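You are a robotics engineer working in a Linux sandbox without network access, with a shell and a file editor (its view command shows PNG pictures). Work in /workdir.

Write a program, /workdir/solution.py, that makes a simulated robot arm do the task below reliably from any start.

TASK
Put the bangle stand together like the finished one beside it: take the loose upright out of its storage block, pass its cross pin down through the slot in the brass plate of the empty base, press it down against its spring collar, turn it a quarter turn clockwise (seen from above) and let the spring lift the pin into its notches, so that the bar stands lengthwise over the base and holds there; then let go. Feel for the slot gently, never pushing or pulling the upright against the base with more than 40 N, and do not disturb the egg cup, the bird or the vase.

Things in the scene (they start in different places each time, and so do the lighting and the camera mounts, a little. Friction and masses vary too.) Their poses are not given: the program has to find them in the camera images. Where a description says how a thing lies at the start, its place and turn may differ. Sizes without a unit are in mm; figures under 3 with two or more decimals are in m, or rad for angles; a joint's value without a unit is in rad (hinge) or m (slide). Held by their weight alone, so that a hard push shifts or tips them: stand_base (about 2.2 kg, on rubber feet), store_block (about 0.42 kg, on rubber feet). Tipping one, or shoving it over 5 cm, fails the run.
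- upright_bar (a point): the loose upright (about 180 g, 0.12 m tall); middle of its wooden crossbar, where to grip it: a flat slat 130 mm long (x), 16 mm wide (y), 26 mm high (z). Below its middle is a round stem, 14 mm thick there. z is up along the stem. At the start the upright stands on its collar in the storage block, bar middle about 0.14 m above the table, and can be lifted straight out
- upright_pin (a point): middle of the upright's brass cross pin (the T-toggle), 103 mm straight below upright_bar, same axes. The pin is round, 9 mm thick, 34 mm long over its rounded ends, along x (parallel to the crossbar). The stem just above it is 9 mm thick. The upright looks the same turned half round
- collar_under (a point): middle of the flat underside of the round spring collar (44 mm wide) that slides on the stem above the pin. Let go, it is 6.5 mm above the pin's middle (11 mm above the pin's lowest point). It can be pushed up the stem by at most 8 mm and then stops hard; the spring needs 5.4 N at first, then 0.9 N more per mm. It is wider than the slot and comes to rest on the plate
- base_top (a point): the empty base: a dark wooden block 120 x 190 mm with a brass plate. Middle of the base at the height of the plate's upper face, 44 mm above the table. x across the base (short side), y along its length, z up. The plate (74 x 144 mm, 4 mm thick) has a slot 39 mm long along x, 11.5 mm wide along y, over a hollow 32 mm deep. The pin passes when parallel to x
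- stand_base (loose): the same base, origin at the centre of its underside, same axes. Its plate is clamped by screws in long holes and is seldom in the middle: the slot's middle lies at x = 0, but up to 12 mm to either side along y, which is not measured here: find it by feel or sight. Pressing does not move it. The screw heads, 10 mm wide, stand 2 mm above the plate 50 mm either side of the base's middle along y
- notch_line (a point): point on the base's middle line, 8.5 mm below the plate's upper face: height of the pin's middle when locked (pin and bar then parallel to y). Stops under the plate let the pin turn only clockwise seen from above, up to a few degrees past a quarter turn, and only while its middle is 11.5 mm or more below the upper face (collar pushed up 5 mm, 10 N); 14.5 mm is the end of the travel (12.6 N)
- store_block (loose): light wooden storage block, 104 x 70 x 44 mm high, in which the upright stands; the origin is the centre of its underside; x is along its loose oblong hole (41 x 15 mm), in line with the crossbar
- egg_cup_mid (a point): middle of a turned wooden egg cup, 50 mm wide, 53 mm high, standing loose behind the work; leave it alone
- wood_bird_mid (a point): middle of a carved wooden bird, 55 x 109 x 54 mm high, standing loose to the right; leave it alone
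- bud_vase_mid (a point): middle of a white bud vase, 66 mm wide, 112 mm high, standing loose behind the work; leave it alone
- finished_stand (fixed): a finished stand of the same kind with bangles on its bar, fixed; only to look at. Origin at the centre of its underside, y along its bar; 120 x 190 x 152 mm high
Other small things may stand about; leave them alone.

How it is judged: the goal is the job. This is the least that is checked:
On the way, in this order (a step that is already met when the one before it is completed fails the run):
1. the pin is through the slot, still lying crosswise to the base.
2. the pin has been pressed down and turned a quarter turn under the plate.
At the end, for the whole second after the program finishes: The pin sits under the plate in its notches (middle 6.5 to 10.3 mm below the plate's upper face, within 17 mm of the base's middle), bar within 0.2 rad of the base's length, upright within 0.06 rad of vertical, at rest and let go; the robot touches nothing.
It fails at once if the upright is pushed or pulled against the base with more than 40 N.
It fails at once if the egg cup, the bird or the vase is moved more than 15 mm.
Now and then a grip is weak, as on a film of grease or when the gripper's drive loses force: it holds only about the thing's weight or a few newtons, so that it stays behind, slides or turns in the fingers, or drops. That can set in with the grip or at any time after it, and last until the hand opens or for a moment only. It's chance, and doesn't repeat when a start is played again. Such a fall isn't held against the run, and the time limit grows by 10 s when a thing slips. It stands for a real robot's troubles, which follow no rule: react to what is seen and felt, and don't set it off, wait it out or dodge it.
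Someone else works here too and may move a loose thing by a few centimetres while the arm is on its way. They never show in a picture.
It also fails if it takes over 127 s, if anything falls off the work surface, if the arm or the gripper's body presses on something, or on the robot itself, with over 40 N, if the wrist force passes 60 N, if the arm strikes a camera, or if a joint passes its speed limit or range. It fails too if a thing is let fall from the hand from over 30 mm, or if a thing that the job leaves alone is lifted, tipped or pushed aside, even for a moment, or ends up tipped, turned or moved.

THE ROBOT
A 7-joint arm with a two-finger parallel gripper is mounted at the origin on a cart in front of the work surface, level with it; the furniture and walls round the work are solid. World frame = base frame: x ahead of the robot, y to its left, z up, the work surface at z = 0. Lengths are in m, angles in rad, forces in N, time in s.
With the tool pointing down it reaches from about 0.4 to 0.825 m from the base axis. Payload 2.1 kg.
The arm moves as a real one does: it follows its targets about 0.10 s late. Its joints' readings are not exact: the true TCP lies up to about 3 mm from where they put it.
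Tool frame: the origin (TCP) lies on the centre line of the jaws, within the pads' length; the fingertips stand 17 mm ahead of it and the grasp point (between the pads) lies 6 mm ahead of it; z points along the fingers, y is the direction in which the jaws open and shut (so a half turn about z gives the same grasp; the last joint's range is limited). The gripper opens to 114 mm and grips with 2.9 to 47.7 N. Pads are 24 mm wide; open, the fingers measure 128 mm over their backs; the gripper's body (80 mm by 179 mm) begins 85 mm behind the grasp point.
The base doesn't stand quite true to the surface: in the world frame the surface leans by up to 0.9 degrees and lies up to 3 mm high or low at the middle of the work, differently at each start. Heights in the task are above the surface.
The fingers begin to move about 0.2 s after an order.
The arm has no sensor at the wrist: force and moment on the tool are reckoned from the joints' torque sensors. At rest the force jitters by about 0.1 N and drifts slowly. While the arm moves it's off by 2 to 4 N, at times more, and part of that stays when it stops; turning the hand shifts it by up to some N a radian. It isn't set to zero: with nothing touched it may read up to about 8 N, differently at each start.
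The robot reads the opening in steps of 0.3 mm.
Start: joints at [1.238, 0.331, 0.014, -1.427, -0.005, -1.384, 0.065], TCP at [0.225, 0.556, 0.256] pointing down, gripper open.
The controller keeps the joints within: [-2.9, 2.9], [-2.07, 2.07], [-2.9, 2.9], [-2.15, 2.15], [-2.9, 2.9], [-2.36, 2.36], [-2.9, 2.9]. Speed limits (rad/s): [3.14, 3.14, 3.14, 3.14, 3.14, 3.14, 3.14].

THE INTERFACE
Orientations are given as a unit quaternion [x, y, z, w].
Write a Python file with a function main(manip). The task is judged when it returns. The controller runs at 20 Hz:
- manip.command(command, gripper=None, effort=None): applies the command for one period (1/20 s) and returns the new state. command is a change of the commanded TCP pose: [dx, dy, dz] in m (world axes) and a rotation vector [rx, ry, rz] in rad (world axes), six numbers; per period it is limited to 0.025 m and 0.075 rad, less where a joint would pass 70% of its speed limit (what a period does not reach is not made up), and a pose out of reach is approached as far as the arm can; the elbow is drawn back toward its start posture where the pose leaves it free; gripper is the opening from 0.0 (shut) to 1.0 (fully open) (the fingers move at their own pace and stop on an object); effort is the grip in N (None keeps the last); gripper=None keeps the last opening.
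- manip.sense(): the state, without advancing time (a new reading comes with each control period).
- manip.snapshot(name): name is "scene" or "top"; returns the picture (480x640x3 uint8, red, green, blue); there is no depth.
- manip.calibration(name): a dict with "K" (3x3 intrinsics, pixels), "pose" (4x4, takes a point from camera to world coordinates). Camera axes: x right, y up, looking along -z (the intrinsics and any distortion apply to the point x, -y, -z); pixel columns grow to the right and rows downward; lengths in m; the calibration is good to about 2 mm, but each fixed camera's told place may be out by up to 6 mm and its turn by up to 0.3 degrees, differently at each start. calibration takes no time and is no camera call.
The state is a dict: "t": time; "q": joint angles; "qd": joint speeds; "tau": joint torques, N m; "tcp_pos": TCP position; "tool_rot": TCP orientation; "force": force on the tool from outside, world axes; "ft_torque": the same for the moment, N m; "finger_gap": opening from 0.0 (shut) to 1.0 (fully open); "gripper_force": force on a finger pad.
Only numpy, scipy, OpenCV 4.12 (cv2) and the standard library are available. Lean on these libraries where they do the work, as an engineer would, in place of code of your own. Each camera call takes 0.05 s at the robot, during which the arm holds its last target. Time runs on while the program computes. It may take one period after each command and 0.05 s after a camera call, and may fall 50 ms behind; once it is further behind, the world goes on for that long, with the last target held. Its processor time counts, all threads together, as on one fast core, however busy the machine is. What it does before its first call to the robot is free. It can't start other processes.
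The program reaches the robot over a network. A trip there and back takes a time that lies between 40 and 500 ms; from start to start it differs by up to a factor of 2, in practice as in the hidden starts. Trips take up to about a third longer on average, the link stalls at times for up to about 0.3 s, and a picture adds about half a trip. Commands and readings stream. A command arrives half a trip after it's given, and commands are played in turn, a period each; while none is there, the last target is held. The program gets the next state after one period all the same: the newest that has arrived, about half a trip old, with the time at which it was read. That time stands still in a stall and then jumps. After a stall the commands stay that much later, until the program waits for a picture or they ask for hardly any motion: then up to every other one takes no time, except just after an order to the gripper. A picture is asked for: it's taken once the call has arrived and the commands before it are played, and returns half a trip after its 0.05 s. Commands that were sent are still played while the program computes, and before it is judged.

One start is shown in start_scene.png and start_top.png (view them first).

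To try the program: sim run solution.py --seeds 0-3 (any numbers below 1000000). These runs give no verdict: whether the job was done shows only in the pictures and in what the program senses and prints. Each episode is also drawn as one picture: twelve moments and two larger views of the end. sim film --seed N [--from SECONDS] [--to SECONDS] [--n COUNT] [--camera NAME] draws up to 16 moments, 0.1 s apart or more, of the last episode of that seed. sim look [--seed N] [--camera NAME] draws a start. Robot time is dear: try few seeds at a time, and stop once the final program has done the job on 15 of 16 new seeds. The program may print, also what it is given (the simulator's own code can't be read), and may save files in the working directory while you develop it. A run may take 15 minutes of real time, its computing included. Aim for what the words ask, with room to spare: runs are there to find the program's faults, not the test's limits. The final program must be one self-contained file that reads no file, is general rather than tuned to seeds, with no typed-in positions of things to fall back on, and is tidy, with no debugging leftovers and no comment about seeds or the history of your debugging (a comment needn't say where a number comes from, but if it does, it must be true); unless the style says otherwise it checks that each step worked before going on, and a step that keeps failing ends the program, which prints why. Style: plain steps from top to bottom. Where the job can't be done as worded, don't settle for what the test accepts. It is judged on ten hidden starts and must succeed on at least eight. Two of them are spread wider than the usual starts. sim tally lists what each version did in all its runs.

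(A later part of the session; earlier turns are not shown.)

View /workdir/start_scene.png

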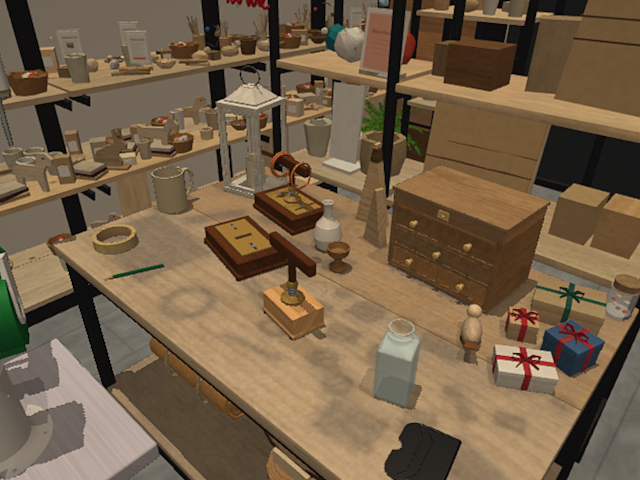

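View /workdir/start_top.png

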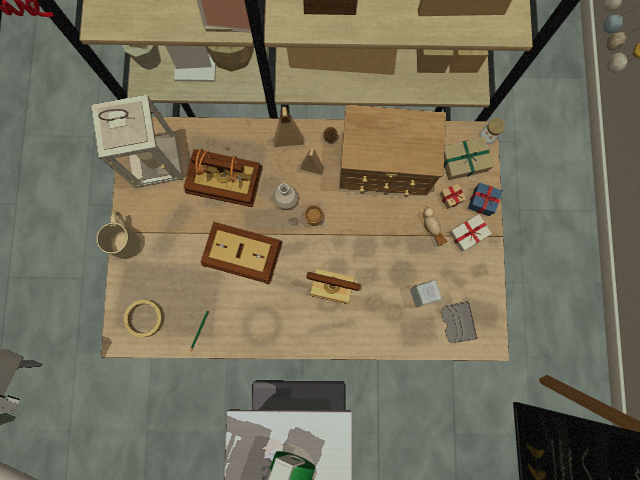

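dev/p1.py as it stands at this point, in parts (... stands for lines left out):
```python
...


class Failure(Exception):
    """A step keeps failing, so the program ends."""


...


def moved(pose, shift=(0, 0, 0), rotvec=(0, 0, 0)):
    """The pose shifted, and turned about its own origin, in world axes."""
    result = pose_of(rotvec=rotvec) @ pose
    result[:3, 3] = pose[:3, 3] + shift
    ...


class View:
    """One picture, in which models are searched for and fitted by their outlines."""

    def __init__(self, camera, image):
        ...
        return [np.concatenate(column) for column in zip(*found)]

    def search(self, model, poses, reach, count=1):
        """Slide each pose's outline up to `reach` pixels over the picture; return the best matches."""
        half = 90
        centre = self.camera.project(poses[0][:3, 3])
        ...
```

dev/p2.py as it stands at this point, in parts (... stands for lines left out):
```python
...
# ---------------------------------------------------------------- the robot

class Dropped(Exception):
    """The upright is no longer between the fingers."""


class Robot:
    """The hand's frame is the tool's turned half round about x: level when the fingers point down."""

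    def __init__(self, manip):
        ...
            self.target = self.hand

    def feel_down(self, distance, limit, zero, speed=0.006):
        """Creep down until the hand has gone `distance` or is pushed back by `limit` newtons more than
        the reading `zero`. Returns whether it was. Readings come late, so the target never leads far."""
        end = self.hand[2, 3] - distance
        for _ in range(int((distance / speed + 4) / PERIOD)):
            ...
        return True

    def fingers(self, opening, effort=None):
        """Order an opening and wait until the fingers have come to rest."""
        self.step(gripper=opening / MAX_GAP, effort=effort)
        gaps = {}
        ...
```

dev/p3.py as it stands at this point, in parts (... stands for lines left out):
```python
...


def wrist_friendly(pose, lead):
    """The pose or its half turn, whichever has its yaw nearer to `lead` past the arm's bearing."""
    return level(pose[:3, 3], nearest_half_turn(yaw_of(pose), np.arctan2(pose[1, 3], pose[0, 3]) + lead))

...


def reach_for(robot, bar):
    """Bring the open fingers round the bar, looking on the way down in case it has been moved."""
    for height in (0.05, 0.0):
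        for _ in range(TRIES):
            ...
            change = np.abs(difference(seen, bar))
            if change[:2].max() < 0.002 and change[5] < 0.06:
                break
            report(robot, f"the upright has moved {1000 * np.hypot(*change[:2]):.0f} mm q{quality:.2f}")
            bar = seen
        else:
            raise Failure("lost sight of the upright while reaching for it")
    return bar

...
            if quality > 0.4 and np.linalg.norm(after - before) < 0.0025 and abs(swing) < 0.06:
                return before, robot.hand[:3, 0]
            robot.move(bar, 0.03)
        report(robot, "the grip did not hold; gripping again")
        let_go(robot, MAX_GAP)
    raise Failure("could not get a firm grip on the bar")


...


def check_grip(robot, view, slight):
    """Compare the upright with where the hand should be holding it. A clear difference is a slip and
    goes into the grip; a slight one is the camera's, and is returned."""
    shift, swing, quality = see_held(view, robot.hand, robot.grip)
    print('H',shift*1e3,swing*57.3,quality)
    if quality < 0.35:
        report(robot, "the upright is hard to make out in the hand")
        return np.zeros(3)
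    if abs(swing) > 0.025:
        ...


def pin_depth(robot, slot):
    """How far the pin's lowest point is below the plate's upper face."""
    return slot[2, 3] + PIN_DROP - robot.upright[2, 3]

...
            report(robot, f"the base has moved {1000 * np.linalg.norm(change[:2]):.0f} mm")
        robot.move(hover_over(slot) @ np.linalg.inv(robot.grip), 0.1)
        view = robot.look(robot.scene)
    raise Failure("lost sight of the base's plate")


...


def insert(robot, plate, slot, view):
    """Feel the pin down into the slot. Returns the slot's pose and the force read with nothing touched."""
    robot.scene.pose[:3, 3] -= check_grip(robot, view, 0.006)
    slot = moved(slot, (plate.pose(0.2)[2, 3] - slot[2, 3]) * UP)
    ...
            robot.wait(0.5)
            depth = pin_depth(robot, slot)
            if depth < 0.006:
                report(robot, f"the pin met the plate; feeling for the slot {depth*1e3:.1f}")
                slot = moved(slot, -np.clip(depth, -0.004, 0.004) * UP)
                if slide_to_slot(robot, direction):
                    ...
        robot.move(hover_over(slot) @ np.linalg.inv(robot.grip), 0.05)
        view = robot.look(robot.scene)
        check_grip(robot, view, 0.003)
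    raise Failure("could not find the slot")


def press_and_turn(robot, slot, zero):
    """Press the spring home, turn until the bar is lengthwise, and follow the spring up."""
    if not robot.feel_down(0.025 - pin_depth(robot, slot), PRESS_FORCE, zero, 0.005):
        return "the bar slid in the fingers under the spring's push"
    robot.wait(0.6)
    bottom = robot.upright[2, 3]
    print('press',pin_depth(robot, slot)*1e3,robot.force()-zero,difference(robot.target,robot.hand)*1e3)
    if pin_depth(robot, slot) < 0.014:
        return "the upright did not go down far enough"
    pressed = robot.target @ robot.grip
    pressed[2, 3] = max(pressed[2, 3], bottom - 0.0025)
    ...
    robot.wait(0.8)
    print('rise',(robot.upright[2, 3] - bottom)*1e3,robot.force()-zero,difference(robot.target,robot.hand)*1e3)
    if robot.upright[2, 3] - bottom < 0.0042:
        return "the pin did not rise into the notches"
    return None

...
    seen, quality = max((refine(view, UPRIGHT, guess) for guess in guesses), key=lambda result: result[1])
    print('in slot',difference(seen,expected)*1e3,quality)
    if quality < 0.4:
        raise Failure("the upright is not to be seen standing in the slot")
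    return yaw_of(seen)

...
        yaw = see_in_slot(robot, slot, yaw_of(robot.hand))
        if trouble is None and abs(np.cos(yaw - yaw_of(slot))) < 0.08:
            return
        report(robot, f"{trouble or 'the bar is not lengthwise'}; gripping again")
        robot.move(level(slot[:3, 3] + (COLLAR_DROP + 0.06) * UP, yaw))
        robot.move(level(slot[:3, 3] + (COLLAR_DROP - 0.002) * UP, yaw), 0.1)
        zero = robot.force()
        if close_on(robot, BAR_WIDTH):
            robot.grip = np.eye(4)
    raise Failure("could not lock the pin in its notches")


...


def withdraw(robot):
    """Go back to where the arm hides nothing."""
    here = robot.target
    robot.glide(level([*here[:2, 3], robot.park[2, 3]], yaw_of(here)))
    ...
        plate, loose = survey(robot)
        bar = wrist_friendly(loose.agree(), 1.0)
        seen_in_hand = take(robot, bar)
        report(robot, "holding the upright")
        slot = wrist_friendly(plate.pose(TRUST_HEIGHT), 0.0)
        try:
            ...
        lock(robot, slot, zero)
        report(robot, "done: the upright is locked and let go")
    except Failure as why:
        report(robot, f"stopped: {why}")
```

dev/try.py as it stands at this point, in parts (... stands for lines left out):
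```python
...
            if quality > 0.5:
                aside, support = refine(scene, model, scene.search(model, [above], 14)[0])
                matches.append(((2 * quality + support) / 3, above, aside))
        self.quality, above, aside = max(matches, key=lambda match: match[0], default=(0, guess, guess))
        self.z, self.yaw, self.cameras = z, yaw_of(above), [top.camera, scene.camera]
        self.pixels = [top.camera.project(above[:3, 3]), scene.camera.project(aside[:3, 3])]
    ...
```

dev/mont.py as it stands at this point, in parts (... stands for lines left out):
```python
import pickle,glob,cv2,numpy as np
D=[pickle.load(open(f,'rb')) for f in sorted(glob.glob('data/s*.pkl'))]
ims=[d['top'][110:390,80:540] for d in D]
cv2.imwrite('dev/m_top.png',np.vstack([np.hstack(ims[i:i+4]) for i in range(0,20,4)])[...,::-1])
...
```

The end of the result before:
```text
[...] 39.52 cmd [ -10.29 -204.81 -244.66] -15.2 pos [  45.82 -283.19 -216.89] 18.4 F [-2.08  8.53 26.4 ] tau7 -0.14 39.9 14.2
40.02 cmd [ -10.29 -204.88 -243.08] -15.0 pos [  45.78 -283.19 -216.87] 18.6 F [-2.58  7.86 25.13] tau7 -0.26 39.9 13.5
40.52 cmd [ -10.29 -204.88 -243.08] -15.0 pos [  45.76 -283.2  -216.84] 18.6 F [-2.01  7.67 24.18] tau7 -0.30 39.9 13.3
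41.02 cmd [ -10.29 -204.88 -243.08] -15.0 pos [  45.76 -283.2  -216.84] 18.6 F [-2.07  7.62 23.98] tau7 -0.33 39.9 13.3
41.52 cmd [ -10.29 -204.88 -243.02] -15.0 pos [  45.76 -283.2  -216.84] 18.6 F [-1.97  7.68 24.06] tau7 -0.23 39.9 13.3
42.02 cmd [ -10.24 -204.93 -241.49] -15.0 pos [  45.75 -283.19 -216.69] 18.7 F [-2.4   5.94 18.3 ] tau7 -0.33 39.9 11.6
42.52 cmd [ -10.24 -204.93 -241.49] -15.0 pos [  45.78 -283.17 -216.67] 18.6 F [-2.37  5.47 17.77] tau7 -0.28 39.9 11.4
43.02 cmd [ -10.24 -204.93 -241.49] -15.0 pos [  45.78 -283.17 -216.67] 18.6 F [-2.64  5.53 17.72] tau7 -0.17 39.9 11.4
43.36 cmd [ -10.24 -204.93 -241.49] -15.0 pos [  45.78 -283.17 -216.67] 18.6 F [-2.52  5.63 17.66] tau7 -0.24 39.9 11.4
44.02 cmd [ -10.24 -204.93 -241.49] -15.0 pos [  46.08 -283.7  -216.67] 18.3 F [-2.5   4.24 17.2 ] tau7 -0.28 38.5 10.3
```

```bash
cd /workdir; cat > solution.py <<'E'
"""Put the bangle stand together: take the upright, pass its pin through the slot, press, turn, let go.

Poses are 4x4 matrices; units are m, rad, N and s. The upright's pose is that of its bar's middle, the
plate's pose that of its slot's middle. The order of the steps is in assemble(), at the end.
"""
import cv2
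import numpy as np
from scipy.linalg import null_space
from scipy.ndimage import map_coordinates
from scipy.optimize import least_squares
from scipy.spatial.transform import Rotation

PLATE_Z = 0.044             # top of the plate, and of the storage block, above the table
COLLAR_DROP = 0.0965        # bar's middle down to the collar's underside
PIN_DROP = 0.1075           # bar's middle down to the pin's lowest point
BAR_Z = PLATE_Z + COLLAR_DROP
BAR_WIDTH = 0.016
NOTCH_RISE = 0.007          # from the spring's hard stop up into the notches, with 1 mm for give
CARRY_Z = PIN_DROP + 0.130  # takes the pin over the vase
HOVER = 0.025               # pin above the plate while aiming

PERIOD = 0.05
MAX_GAP = 0.114
MIN_REACH = 0.41
MID_REACH = np.array([0.55, 0.0, 0.0])
GRIP_FORCE = 45.0
FEEL_FORCE = 6.0            # the pin has met the plate
PRESS_FORCE = 15.0          # the spring is pressed home
BUMP_FORCE = 20.0           # a free move has hit something
TRIES = 4
UP = np.array([0.0, 0.0, 1.0])


class Failure(Exception):
    """A step keeps failing, so the program ends."""


class Dropped(Failure):
    """The upright is no longer between the fingers."""


# ---------------------------------------------------------------- poses and shapes

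def pose_of(pos=(0, 0, 0), rotvec=(0, 0, 0)):
    pose = np.eye(4)
    pose[:3, :3] = cv2.Rodrigues(np.array(rotvec, float))[0]
    pose[:3, 3] = pos
    return pose


def level(pos, yaw):
    return pose_of(pos, yaw * UP)


def moved(pose, shift=(0, 0, 0), rotvec=(0, 0, 0)):
    """The pose shifted, and turned about its own origin, in world axes."""
    result = pose_of(rotvec=rotvec) @ pose
    result[:3, 3] = pose[:3, 3] + shift
    return result


def at_z(pose, z):
    return moved(pose, (z - pose[2, 3]) * UP)


def turned(pose, degrees):
    return [moved(pose, rotvec=angle * UP) for angle in np.radians(degrees)]


def difference(goal, start):
    """The shift and the rotation vector that take start to goal."""
    turn = Rotation.from_matrix(goal[:3, :3] @ start[:3, :3].T)
    return np.r_[goal[:3, 3] - start[:3, 3], turn.as_rotvec()]


def apply(pose, points):
    return points @ pose[:3, :3].T + pose[:3, 3]


def yaw_of(pose):
    return np.arctan2(pose[1, 0], pose[0, 0])


def bearing_of(pose):
    return np.arctan2(pose[1, 3], pose[0, 3])


def wound_yaw(pose):
    """The yaw within half a turn of the arm's bearing, as the last joint's range has it."""
    return bearing_of(pose) + (yaw_of(pose) - bearing_of(pose) + np.pi) % (2 * np.pi) - np.pi


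def wrist_friendly(pose, lead):
    """The pose or its half turn, whichever has its yaw nearer to `lead` past the arm's bearing."""
    return max(turned(pose, [0, 180]), key=lambda p: np.cos(yaw_of(p) - bearing_of(p) - lead))


def box(x, y, z0, z1):
    return np.array([[i * x / 2, j * y / 2, z] for i in (-1, 1) for j in (-1, 1) for z in (z0, z1)])


def cylinder(width, z0, z1):
    angles = np.linspace(0, 2 * np.pi, 20, endpoint=False)
    return np.array([[width / 2 * np.cos(a), width / 2 * np.sin(a), z] for a in angles for z in (z0, z1)])


# A model is a list of convex parts, each with the way it stands out from what lies round it.
DARKER, YELLOWER, ANYHOW = 1, -1, 0
ROUNDED_BAR = np.vstack([box(0.130, 0.010, -0.010, 0.010), box(0.125, 0.016, -0.0097, 0.0097),
                         box(0.125, 0.0095, -0.013, 0.013)])
UPRIGHT = [(ROUNDED_BAR, DARKER),
           (cylinder(0.0138, -0.064, -0.013), DARKER),          # stem
           (cylinder(0.019, -0.090, -0.064), ANYHOW),           # ferrule and spring
           (cylinder(0.0445, -COLLAR_DROP, -0.0925), ANYHOW)]   # collar
PLATE = [(box(0.074, 0.144, -0.004, 0), YELLOWER)]
SLOT = [(box(0.039, 0.0115, 0, 0), DARKER)]


# ---------------------------------------------------------------- seeing

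class Camera:
    def __init__(self, manip, name):
        calibration = manip.calibration(name)
        self.name, self.K = name, np.array(calibration["K"])
        self.axes, self.eye = np.array(calibration["pose"])[:3, :3], np.array(calibration["pose"])[:3, 3]

    def project(self, points):
        p = ((points - self.eye) @ self.axes * [1, -1, -1]) @ self.K.T
        return p[..., :2] / p[..., 2:]

    def ray(self, pixel):
        direction = self.axes @ (np.linalg.solve(self.K, [*pixel, 1]) * [1, -1, -1])
        return direction / np.linalg.norm(direction)

    def at_height(self, pixel, z):
        ray = self.ray(pixel)
        return self.eye + ray * (z - self.eye[2]) / ray[2]

    def sight(self, point):
        return (point - self.eye) / np.linalg.norm(point - self.eye)

    def across(self, point):
        """The matrix that keeps, of a shift at this point, the part that the camera can see."""
        return np.eye(3) - np.outer(self.sight(point), self.sight(point))


class View:
    """One picture, in which models are searched for and fitted by their outlines."""

    def __init__(self, camera, image):
        self.camera, self.hidden = camera, []
        rgb = image.astype(np.float32) + 4
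        self.green = rgb[..., 1]
        self.yellow = 128 * (self.green / rgb[..., 0]) ** 2
        # The dark wood is both darker and redder than what lies round it; shadows are only darker.
        redness = np.clip(np.log(rgb[..., 0] / self.green), 0.2, 0.7)
        tone = cv2.GaussianBlur(0.5 * np.log(self.green) - 2 * redness, (0, 0), 1.2)
        slope = np.dstack(np.gradient(tone)[::-1])
        self.slope = slope / (np.linalg.norm(slope, axis=2, keepdims=True) + 0.08)

    def hide(self, pose, parts):
        """Take no notice of what lies behind these convex parts."""
        self.hidden += [self.camera.project(apply(pose, corners)) for corners in parts]

    def outline(self, model, pose):
        """Points of the visible outline (in the model's frame), their outward normals and contrasts."""
        hulls = []
        for px in [self.camera.project(apply(pose, corners)) for corners, _ in model] + self.hidden:
            order = cv2.convexHull(np.float32(px), returnPoints=False)[:, 0]
            sides = np.roll(px[order], -1, axis=0) - px[order]
            lengths = np.linalg.norm(sides, axis=1)
            hulls.append((order, px[order], lengths, sides[:, ::-1] * [1, -1] / lengths[:, None]))
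        found = []
        for i, (corners, contrast) in enumerate(model):
            order, _, lengths, normals = hulls[i]
            ends = np.cumsum(lengths)
            along = np.arange(0.5, ends[-1], 1.5)
            side = np.searchsorted(ends, along)
            back = ((ends[side] - along) / lengths[side])[:, None]
            points = back * corners[order][side] + (1 - back) * corners[np.roll(order, -1)][side]
            px = self.camera.project(apply(pose, points))
            keep = np.ones(len(px), bool)
            for j, (_, vertices, _, outward) in enumerate(hulls):
                if j != i and (j >= len(model) or model[j][1] != YELLOWER):     # the plate hides nothing
                    keep &= (px @ outward.T - (vertices * outward).sum(axis=1)).max(axis=1) > 1.5
            found.append((points[keep], normals[side][keep], np.full(keep.sum(), contrast)))
        return [np.concatenate(column) for column in zip(*found)]

    def search(self, model, poses, reach, count=1):
        """Slide each pose's outline up to `reach` pixels over the picture; return the best matches."""
        half = 90
        centre = self.camera.project(poses[0][:3, 3])
        size = 2 * (half + reach) + 1
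        shift = np.float32([[1, 0, size // 2 - centre[0]], [0, 1, size // 2 - centre[1]]])
        area = cv2.warpAffine(self.slope, shift, (size, size))
        scores = []
        for pose in poses:
            points, normals, contrasts = self.outline(model, pose)
            px = np.round(self.camera.project(apply(pose, points)) - centre).astype(int)
            px = np.clip(px + half, 0, 2 * half)
            template = np.zeros((2 * half + 1, 2 * half + 1, 2), np.float32)
            np.add.at(template, (px[:, 1], px[:, 0]), normals * contrasts[:, None])
            scores.append(cv2.matchTemplate(area, template, cv2.TM_CCORR) / max(np.abs(contrasts).sum(), 1))
        best, which = np.max(scores, axis=0), np.argmax(scores, axis=0)
        matches = []
        for _ in range(count):
            column, row = cv2.minMaxLoc(best)[3]
            pose = poses[which[row, column]].copy()
            pose[:3, 3] = self.camera.at_height(centre + [column - reach, row - reach], pose[2, 3])
            matches.append(pose)
            cv2.circle(best, (column, row), 8, -1, -1)
        return matches

    def edges(self, model, pose, reach):
        """The outline's points that have an edge within `reach` pixels, their normals, those edges,
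        and the number of points tried."""
        points, normals, contrasts = self.outline(model, pose)
        px = self.camera.project(apply(pose, points))
        t = np.arange(-reach - 1, reach + 1.01, 0.25)
        lines = px[:, None] + t[:, None] * normals[:, None]
        green, yellow = (map_coordinates(channel, [lines[..., 1], lines[..., 0]], order=1, mode="nearest")
                         for channel in (self.green, self.yellow))
        profile = np.where(contrasts[:, None] == YELLOWER, yellow, green)
        step, t = profile[:, 8:] - profile[:, :-8], t[4:-4]
        step = np.where(contrasts[:, None] == ANYHOW, np.abs(step), step * contrasts[:, None])
        rows, peak = np.arange(len(px)), (step * np.exp(-0.3 * (t / reach) ** 2)).argmax(axis=1)
        height = step[rows, peak]
        weights = np.clip(step - 0.6 * height[:, None], 0, None) * (np.abs(t - t[peak, None]) <= 1.25) + 1e-9
        edge = px + normals * (weights @ t / weights.sum(axis=1))[:, None]
        good = (height > np.maximum(5, 0.18 * profile[rows, peak + 4])) & (peak > 0) & (peak < len(t) - 1)
        return points[good], normals[good], edge[good], len(px)

    def fit(self, model, place, spread):
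        """Fit x, expected within `spread` of zero, so that the model at the pose place(x) lies on the
        edges. Returns x and the fit's quality: the share of the outline that found its edge."""
        x = np.zeros(len(spread))
        for reach in (4, 3, 2, 1.5):
            points, normals, edge, tried = self.edges(model, place(x), reach)

            def errors(x):
                misses = (self.camera.project(apply(place(x), points)) - edge) * normals
                return np.r_[x / spread, misses.sum(axis=1)]

            result = least_squares(errors, x, loss="cauchy", f_scale=reach / 4, x_scale=spread, max_nfev=8)
            x = result.x
        return x, np.sum(np.abs(result.fun[len(x):]) < 0.7) / max(tried, 1)

    def refine(self, model, pose):
        """Fit place and yaw at the pose's height. Returns the pose and the quality."""
        def place(x):
            return moved(pose, [x[0], x[1], 0], x[2] * UP)

        x, quality = self.fit(model, place, [0.02, 0.02, 0.3])
        return place(x), quality

    def track(self, model, pose, reach=45, degrees=range(-30, 31, 6)):
        """Find a thing again that may have been moved. Returns its pose and the quality."""
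        guesses = self.search(model, turned(pose, degrees), reach, count=2) + self.search(model, [pose], 5)
        return max((self.refine(model, guess) for guess in guesses), key=lambda result: result[1])

    def held(self, upright):
        """How the held upright differs from this expected pose: its shift across the line of sight,
        its swing about the jaws' axis, and the quality."""
        def swung(angle):
            return upright @ pose_of(rotvec=[0, angle, 0])

        start = self.search(UPRIGHT, [swung(angle) for angle in np.radians(range(-20, 21, 5))], 16)[0]
        swing = difference(start, upright)[3:] @ upright[:3, 1]
        sight, ray = self.camera.sight(upright[:3, 3]), self.camera.sight(start[:3, 3])
        shift = (ray / (ray @ sight) - sight) * np.linalg.norm(upright[:3, 3] - self.camera.eye)
        sideways = null_space([sight])
        x, quality = self.fit(UPRIGHT, lambda x: moved(swung(swing + x[2]), shift + sideways @ x[:2]),
                              [0.01, 0.01, 0.1])
        return shift + sideways @ x[:2], swing + x[2], quality


class Sighting:
    """A thing at about the height z, searched for from above and borne out from the side. It is kept in
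    pixels, so that it gains from later corrections to the cameras. `marks` show only from above."""

    def __init__(self, top, scene, model, z, marks=()):
        from_above = [*model, *marks]
        matches = []
        for guess in top.search(from_above, turned(pose_of(MID_REACH + z * UP), range(-90, 90, 6)), 180, 6):
            above, quality = top.refine(from_above, guess)
            aside, support = above, 0
            if quality > 0.4:
                aside, support = scene.refine(model, scene.search(model, [above], 14)[0])
            matches.append(((2 * quality + support) / 3, above, aside))
        self.quality, above, aside = max(matches, key=lambda match: match[0])
        self.z, self.yaw, self.cameras = z, yaw_of(above), [top.camera, scene.camera]
        self.pixels = [top.camera.project(above[:3, 3]), scene.camera.project(aside[:3, 3])]

    def pose(self, trust=1.5):
        """Triangulated, and drawn toward the expected height with the weight `trust`."""
        across = [c.across(c.at_height(p, self.z)) for c, p in zip(self.cameras, self.pixels)]
        wanted = [a @ c.eye for a, c in zip(across, self.cameras)] + [trust * self.z]
        return level(np.linalg.lstsq(np.vstack(across + [trust * UP]), np.hstack(wanted))[0], self.yaw)

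    def agree_on(self, point):
        """Shift both cameras so that they see the thing at this point."""
        for camera, pixel in zip(self.cameras, self.pixels):
            camera.eye += point - camera.at_height(pixel, point[2])


# ---------------------------------------------------------------- the robot

class Robot:
    """The hand's frame is the tool's turned half round about x: level when the fingers point down."""

    def __init__(self, manip):
        self.manip = manip
        self.top, self.scene = Camera(manip, "top"), Camera(manip, "scene")
        self.state = manip.sense()
        self.target = self.park = self.hand
        self.grip = None            # the upright's pose in the hand, while it is held

    @property
    def hand(self):
        tool = pose_of(self.state["tcp_pos"], Rotation.from_quat(self.state["tool_rot"]).as_rotvec())
        return tool @ pose_of(rotvec=[np.pi, 0, 0])

    @property
    def upright(self):
        return self.hand @ self.grip

    @property
    def gap(self):
        return self.state["finger_gap"] * MAX_GAP

    def holds_firmly(self):
        return abs(self.gap - BAR_WIDTH) < 0.002 and self.state["gripper_force"] > GRIP_FORCE / 2

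    def report(self, text):
        print(f"{self.state['t']:5.1f} s  {text}")

    def step(self, target=None, gripper=None):
        target = self.target if target is None else target
        self.state = self.manip.command(difference(target, self.target), gripper, GRIP_FORCE)
        self.target = target
        if self.grip is not None and self.gap < BAR_WIDTH / 2:
            self.grip = None
            raise Dropped("the upright slipped out of the fingers")

    def wait(self, seconds):
        """Hold still; returns the mean force read meanwhile."""
        forces = []
        for _ in range(round(seconds / PERIOD)):
            self.step()
            forces.append(self.state["force"])
        return np.mean(forces, axis=0)

    def glide(self, goal, speed=0.25, turn_rate=0.9, stop=None):
        """Stream a smooth straight move to goal: of the upright while it is held, else of the hand.
        Returns False if stop() cut it short."""
        grip = np.eye(4) if self.grip is None else self.grip
        start, force = self.target @ grip, self.state["force"]
        turn = wound_yaw(goal) - wound_yaw(start)
        shift, tilt = np.split(difference(moved(goal, rotvec=-turn * UP), start), 2)
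        seconds = 0.3 + 1.2 * max(np.linalg.norm(shift) / speed, np.hypot(turn, np.linalg.norm(tilt)) / turn_rate)
        nearest = min(MIN_REACH, np.hypot(*start[:2, 3]), np.hypot(*goal[:2, 3]))
        for phase in np.linspace(0, np.pi, int(seconds / PERIOD) + 2)[1:]:
            share = (1 - np.cos(phase)) / 2
            pose = moved(moved(start, share * shift, share * tilt), rotvec=share * turn * UP)
            pose[:2, 3] *= max(1, nearest / np.hypot(*pose[:2, 3]))
            self.step(pose @ np.linalg.inv(grip))
            if stop is not None and stop():
                return False
            if self.state["force"][2] - force[2] > BUMP_FORCE:
                self.step(moved(self.hand, 0.002 * UP))
                raise Failure("the hand ran into something")
        return True

    def move(self, goal, speed=0.25):
        """Glide through free space, wait for the arm, and make up what it falls short."""
        for _ in range(TRIES):
            self.glide(goal, speed)
            there = 0
            for _ in range(32):
                self.step()
                error = np.abs(difference(self.target, self.hand))
                there = there + 1 if error[:3].max() < 0.0004 and error[3:].max() < 0.005 else 0
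                if there == 3:
                    break
            if error[:3].max() < 0.001 and error[3:].max() < 0.01:
                return
            self.target = self.hand
        if error[:3].max() > 0.004 or error[3:].max() > 0.04:
            raise Failure("the arm cannot get to where it is needed")

    def feel_down(self, distance, limit, zero, speed=0.006):
        """Creep down until the hand has gone `distance` or is pushed back by `limit` newtons more than
        the reading `zero`. Returns whether it was. Readings come late, so the target never leads far."""
        end = self.hand[2, 3] - distance
        for _ in range(int((distance / speed + 4) / PERIOD)):
            if self.state["force"][2] - zero[2] > limit:
                return True
            if self.hand[2, 3] < end:
                return False
            leading = self.hand[2, 3] - self.target[2, 3] > 0.009
            self.step(self.target if leading else moved(self.target, -speed * PERIOD * UP))
        return True

    def fingers(self, opening):
        """Order an opening and wait until the fingers have come to rest."""
        self.grip = None
        self.step(gripper=opening / MAX_GAP)
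        gaps = {}
        for count in range(60):
            self.step()
            gaps[self.state["t"]] = self.gap
            if count > 16 and len(gaps) > 16 and np.ptp(list(gaps.values())[-4:]) < 0.0004:
                return

    def close(self):
        """Close on the bar; returns whether it is held firmly."""
        self.fingers(0)
        if self.holds_firmly():
            self.grip = np.eye(4)
        return self.grip is not None

    def look(self, camera):
        view = View(camera, self.manip.snapshot(camera.name))
        self.step()
        fingers = [box(0.026, 0.010, -0.018, 0.11) + [0, side * (self.gap / 2 + 0.004), 0] for side in (-1, 1)]
        view.hide(self.hand, fingers + [box(0.07, 0.18, 0.10, 0.20)])
        return view


# ---------------------------------------------------------------- the steps

def survey(robot, plate=None):
    """Find the standing upright and, unless it is known already, the empty base's plate."""
    for _ in range(TRIES):
        top, scene = robot.look(robot.top), robot.look(robot.scene)
        found = plate or Sighting(top, scene, PLATE, PLATE_Z, SLOT)
        loose = Sighting(top, scene, UPRIGHT, BAR_Z)
        if found.quality > 0.75 and loose.quality > 0.62:
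            return found, loose
    raise Failure("the empty base is not to be seen" if found.quality <= 0.75 else
                  "the upright is not to be seen standing anywhere")


def reach_for(robot, bar):
    """Bring the open fingers round the bar, looking on the way down in case it has been moved."""
    for height in (0.05, 0.0):
        for _ in range(TRIES):
            robot.move(moved(bar, height * UP), 0.12)
            seen, quality = robot.look(robot.scene).track(UPRIGHT, bar)
            change = np.abs(difference(seen, bar))
            if quality > 0.4 and change[:2].max() < 0.003 and change[5] < 0.08:
                break
            if quality > 0.4:
                robot.report(f"the upright has moved {1000 * np.hypot(*change[:2]):.0f} mm")
                bar = seen
        else:
            raise Failure("lost sight of the upright while reaching for it")
    return bar


def take(robot, bar):
    """Grip the bar and see that the upright comes along when lifted, its pin still in the block.
    Returns the shift at which the camera saw it in the hand, and the bar's direction then."""
    robot.move(at_z(bar, CARRY_Z))
    for _ in range(TRIES):
        bar = reach_for(robot, bar)
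        if robot.close():
            before, _, quality = robot.look(robot.scene).held(robot.upright)
            robot.glide(moved(bar, 0.008 * UP), 0.03)
            robot.wait(0.3)
            after, swing, _ = robot.look(robot.scene).held(robot.upright)
            came_along = quality > 0.35 and np.linalg.norm(after - before) < 0.0035 and abs(swing) < 0.1
            if came_along and robot.holds_firmly():
                robot.report("holding the upright")
                return before, robot.hand[:3, 0]
            robot.glide(bar, 0.03)
        robot.report("the grip did not hold; gripping again")
        robot.fingers(MAX_GAP)
    raise Failure("could not get a firm grip on the bar")


def hover_over(slot):
    return moved(slot, (PIN_DROP + HOVER) * UP)


def carry(robot, goal):
    """Take the upright up out of the block, over everything on the table and down to goal."""
    robot.glide(at_z(robot.target, CARRY_Z), 0.15)
    robot.glide(at_z(goal, CARRY_Z))
    robot.move(goal, 0.15)


def gauge(robot, loose, slot, shift_in_block, axis_in_block):
    """Look at the upright before and after the quarter turn that lines it up with the slot. That tells
    where along the bar it is held, and with that each camera's error against the arm."""
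    first, first_axis = robot.look(robot.scene).held(robot.upright)[0], robot.hand[:3, 0]
    robot.move(hover_over(slot))
    view = robot.look(robot.scene)
    sideways = np.cross(robot.scene.sight(robot.hand[:3, 3]), UP)
    lever = sideways @ (robot.hand[:3, 0] - first_axis)
    along = np.clip(sideways @ (view.held(robot.upright)[0] - first) * lever / (lever ** 2 + 0.01), -0.012, 0.012)
    robot.grip = pose_of([along, 0, 0])

    stood = robot.scene.at_height(loose.pixels[1], BAR_Z)
    robot.scene.eye -= shift_in_block - along * robot.scene.across(stood) @ axis_in_block
    loose.agree_on(robot.scene.at_height(loose.pixels[1], BAR_Z))
    robot.scene.eye -= check_grip(robot, view, 0.006)
    return view


def check_grip(robot, view, slight=0.003):
    """Compare the upright with where the hand should be holding it. A clear difference is a slip and
    goes into the grip; a slight shift is the camera's, and is returned."""
    shift, swing, quality = view.held(robot.upright)
    if quality < 0.35:
        robot.report("the upright is hard to make out in the hand")
        return np.zeros(3)
    if abs(swing) > 0.035:
        robot.grip = robot.grip @ pose_of(rotvec=[0, swing, 0])
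        robot.report(f"the upright has swung {np.degrees(swing):.0f} degrees in the fingers")
    if np.linalg.norm(shift) < slight:
        return shift
    axes = robot.scene.across(robot.hand[:3, 3]) @ robot.hand[:3, [0, 2]]
    along, up = np.linalg.solve(axes.T @ axes + np.diag([0.1, 0]), axes.T @ shift)
    robot.grip = moved(robot.grip, [along, 0, up])
    robot.report(f"the upright has slid {1000 * np.hypot(along, up):.0f} mm in the fingers")
    return np.zeros(3)


def aim(robot, slot, view):
    """Find the slot where it is now, from a view with the upright hovering over the base."""
    for _ in range(TRIES):
        view.hide(robot.upright, [corners for corners, _ in UPRIGHT])
        seen, quality = view.track(PLATE, slot)
        if quality > 0.45:
            change = np.abs(difference(seen, slot))
            if change[:2].max() > 0.008:
                robot.report(f"the base has moved {1000 * np.hypot(*change[:2]):.0f} mm")
            # Unless the base has been turned, the view from above gave the better yaw.
            return seen if change[5] > 0.025 else level(seen[:3, 3], yaw_of(slot))
        robot.move(moved(robot.target @ robot.grip, 0.02 * UP), 0.1)
        view = robot.look(robot.scene)
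    raise Failure("lost sight of the base's plate")


def pin_depth(robot, slot):
    """How far the pin's lowest point is below the plate's upper face."""
    return slot[2, 3] - apply(robot.upright, -PIN_DROP * UP)[2]


def slide_to_slot(robot, direction):
    """Slide the pin lightly to and fro over the plate; returns True once it begins to sink."""
    height = robot.upright[2, 3]
    middle = at_z(robot.target @ robot.grip, height - 0.0015)
    robot.glide(middle, 0.02)
    for shift in (0.008 * direction, -0.009 * direction):
        if not robot.glide(moved(middle, shift), 0.006, stop=lambda: robot.upright[2, 3] < height - 0.0008):
            robot.glide(moved(middle, (robot.upright[:3, 3] - middle[:3, 3]) * [1, 1, 0]), 0.03)
            return True
    return False


def insert(robot, slot, view):
    """Feel the pin down into the slot. Returns the slot's pose and the force read with nothing touched."""
    # The picture leaves most doubt along the camera's line of sight, so that is searched first.
    sight = robot.scene.sight(slot[:3, 3]) * [1, 1, 0]
    for direction in (sight / np.linalg.norm(sight), slot[:3, 1], slot[:3, 0]):
        slot = aim(robot, slot, view)
        robot.move(moved(slot, (PIN_DROP + 0.006) * UP), 0.08)
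        zero = robot.wait(0.2)
        if robot.feel_down(0.0115, FEEL_FORCE, zero):
            robot.wait(0.5)
            depth = pin_depth(robot, slot)
            if depth < 0.006:
                robot.report("the pin met the plate; feeling for the slot")
                slot = moved(slot, -np.clip(depth, -0.004, 0.004) * UP)
                if slide_to_slot(robot, direction):
                    robot.feel_down(0.006 - pin_depth(robot, slot), 2 * FEEL_FORCE, zero)
        check_grip(robot, robot.look(robot.scene))
        if pin_depth(robot, slot) > 0.005:
            robot.report("the pin is through the slot")
            return level([*apply(robot.upright, -PIN_DROP * UP)[:2], slot[2, 3]], yaw_of(slot)), zero
        robot.move(hover_over(slot), 0.05)
        view = robot.look(robot.scene)
        check_grip(robot, view)
    raise Failure("could not find the slot")


def press_and_turn(robot, slot, zero):
    """Press the spring home, turn clockwise until the bar is lengthwise, and follow the spring up.
    Returns what went wrong, if anything."""
    if not robot.feel_down(0.025 - pin_depth(robot, slot), PRESS_FORCE, zero, 0.005):
        return "the bar slid in the fingers under the spring's push"
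    robot.wait(0.6)
    if pin_depth(robot, slot) < 0.013:
        return "the upright did not go down far enough"
    bottom = robot.upright[2, 3]
    pressed = robot.target @ robot.grip
    pressed = at_z(pressed, max(pressed[2, 3], bottom - 0.003))     # the arm is springy: this keeps it home
    robot.glide(pressed, 0.02)

    twist = robot.state["tau"][6]
    locked = level(pressed[:3, 3], yaw_of(slot) - np.pi / 2)
    if not robot.glide(locked, turn_rate=0.6,
                       stop=lambda: abs(robot.state["tau"][6] - twist) > 1.8 or not robot.holds_firmly()):
        robot.glide(robot.upright, 0.02)
        return "the turn jammed or the grip gave way"
    robot.wait(0.8)

    robot.glide(at_z(locked, bottom + NOTCH_RISE), 0.008)
    robot.wait(0.8)
    rise = robot.upright[2, 3] - bottom
    robot.report(f"pressed and turned; the spring lifted the pin {1000 * rise:.1f} mm")
    return None if rise > 0.004 else "the pin did not rise into the notches"


def lock(robot, slot, zero):
    """Lock the pin, let go and look at the result; grip afresh whenever that has not worked."""
    standing = slot[:3, 3] + (COLLAR_DROP - 0.002) * UP
    for _ in range(TRIES + 1):
        trouble = "the upright is not held firmly" if robot.grip is None else press_and_turn(robot, slot, zero)
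        robot.fingers(0.06)
        yaw = yaw_of(robot.hand)
        robot.move(level(standing + 0.06 * UP, yaw), 0.1)
        seen, quality = robot.look(robot.scene).track(UPRIGHT, level(standing, yaw), 8, range(-24, 97, 6))
        if quality < 0.35:
            raise Failure("the upright is not to be seen standing in the slot")
        askew = np.arcsin(abs(np.cos(yaw_of(seen) - yaw_of(slot))))
        if trouble is None and askew < 0.1:
            robot.report(f"done: locked and let go, the bar {np.degrees(askew):.1f} degrees off the base's length")
            return
        robot.report(f"{trouble or 'the bar is not lengthwise'}; gripping again")
        robot.glide(level(standing + 0.06 * UP, yaw_of(seen)))
        robot.move(level(standing, yaw_of(seen)), 0.1)
        zero = robot.wait(0.2)
        robot.close()
    raise Failure("could not lock the pin in its notches")


def withdraw(robot):
    """Go back to where the arm hides nothing."""
    robot.glide(at_z(robot.target, robot.park[2, 3]))
    robot.fingers(MAX_GAP)
    robot.move(robot.park)


def assemble(robot):
    plate, loose = survey(robot)
    for _ in range(TRIES):
        bar = at_z(loose.pose(), BAR_Z)
        loose.agree_on(bar[:3, 3])
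        slot = wrist_friendly(plate.pose(), 0.6)
        if np.linalg.norm(bar[:2, 3] - slot[:2, 3]) < 0.05:      # it has dropped into the slot
            slot, zero = level([*bar[:2, 3], PLATE_Z], yaw_of(slot)), None
            robot.move(at_z(slot, CARRY_Z))
            break
        try:
            seen_in_block = take(robot, wrist_friendly(bar, 0.9))
            carry(robot, wrist_friendly(moved(hover_over(slot), rotvec=np.pi / 2 * UP), 0.9))
            view = gauge(robot, loose, slot, *seen_in_block)
            slot, zero = insert(robot, level(plate.pose(trust=0.2)[:3, 3], yaw_of(slot)), view)
            break
        except Dropped as why:
            robot.report(f"{why}; looking for it")
            withdraw(robot)
            plate, loose = survey(robot, plate)
    else:
        raise Failure("the upright keeps slipping out of the fingers")
    lock(robot, slot, zero)


def main(manip):
    robot = Robot(manip)
    try:
        assemble(robot)
    except Failure as why:
        robot.report(f"stopped: {why}")
E
cat > dev/t6.py <<'E'
import sys,pickle,glob; sys.path.insert(0,'.')
src=open('solution.py').read().replace("        self.quality, above, aside = max(","        self.all=sorted([(round(float(m[0]),2),int(1e3*m[1][0,3]),int(1e3*m[1][1,3])) for m in matches])[::-1][:2]\n        self.quality, above, aside = max(")
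exec(src)
class M:
    def __init__(s,d): s.d=d
    def calibration(s,n): return s.d[n+'_cal']
for f in sorted(glob.glob('data/s*.pkl')):
    d=pickle.load(open(f,'rb'))
    top,sc=[View(Camera(M(d),n),d[n]) for n in ('top','scene')]
    print(Sighting(top,sc,PLATE,PLATE_Z,SLOT).all,Sighting(top,sc,UPRIGHT,BAR_Z).all)
E
python3 dev/t6.py; python3 -c "import numpy; print(numpy.__version__)"
```

```text
[(1.0, 461, -260), (0.68, 754, 189)] [(0.92, 563, 254), (0.43, 501, -242)]
[(0.9, 515, 218), (0.59, 764, 182)] [(0.89, 628, -102), (0.43, 547, 181)]
[(1.0, 445, -215), (0.63, 434, -185)] [(0.89, 542, 66), (0.5, 478, -192)]
[(0.92, 528, 199), (0.68, 758, 178)] [(0.9, 546, -221), (0.51, 558, 170)]
[(0.94, 537, 60), (0.73, 753, 182)] [(0.86, 445, -169), (0.54, 569, 43)]
[(0.98, 509, 130), (0.69, 758, 181)] [(0.95, 445, -115), (0.75, 444, -99)]
[(0.93, 487, 151), (0.68, 759, 182)] [(0.89, 559, -102), (0.53, 522, 130)]
[(1.0, 375, -222), (0.69, 379, -204)] [(0.94, 522, 150), (0.48, 422, -199)]
[(1.0, 547, 238), (0.7, 758, 180)] [(0.92, 472, -266), (0.46, 996, 71)]
[(0.96, 426, -224), (0.7, 765, 184)] [(0.91, 449, 74), (0.48, 458, -186)]
[(0.99, 465, 17), (0.64, 457, -3)] [(0.81, 551, -272), (0.51, 502, 8)]
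[(1.0, 562, 160), (0.7, 748, 181)] [(0.9, 564, -212), (0.53, 591, 143)]
[(0.99, 545, 127), (0.67, 759, 186)] [(0.9, 587, -76), (0.41, 949, 63)]
[(1.0, 532, 71), (0.66, 764, 184)] [(0.94, 546, -180), (0.51, 562, 74)]
[(0.92, 552, 163), (0.65, 755, 190)] [(0.78, 477, -39), (0.39, 571, 177)]
[(0.92, 448, 100), (0.63, 757, 186)] [(0.88, 583, -245), (0.43, 466, 34)]
[(1.0, 521, 184), (0.71, 755, 178)] [(0.87, 560, -240), (0.45, 553, 151)]
[(0.93, 552, 183), (0.61, 754, 185)] [(0.91, 491, -295), (0.49, 585, 167)]
[(0.95, 473, -97), (0.62, 760, 188)] [(0.92, 511, 113), (0.53, 505, -102)]
[(1.0, 571, -141), (0.67, 761, 190)] [(0.85, 512, 68), (0.39, 599, -138)]
2.3.5
```

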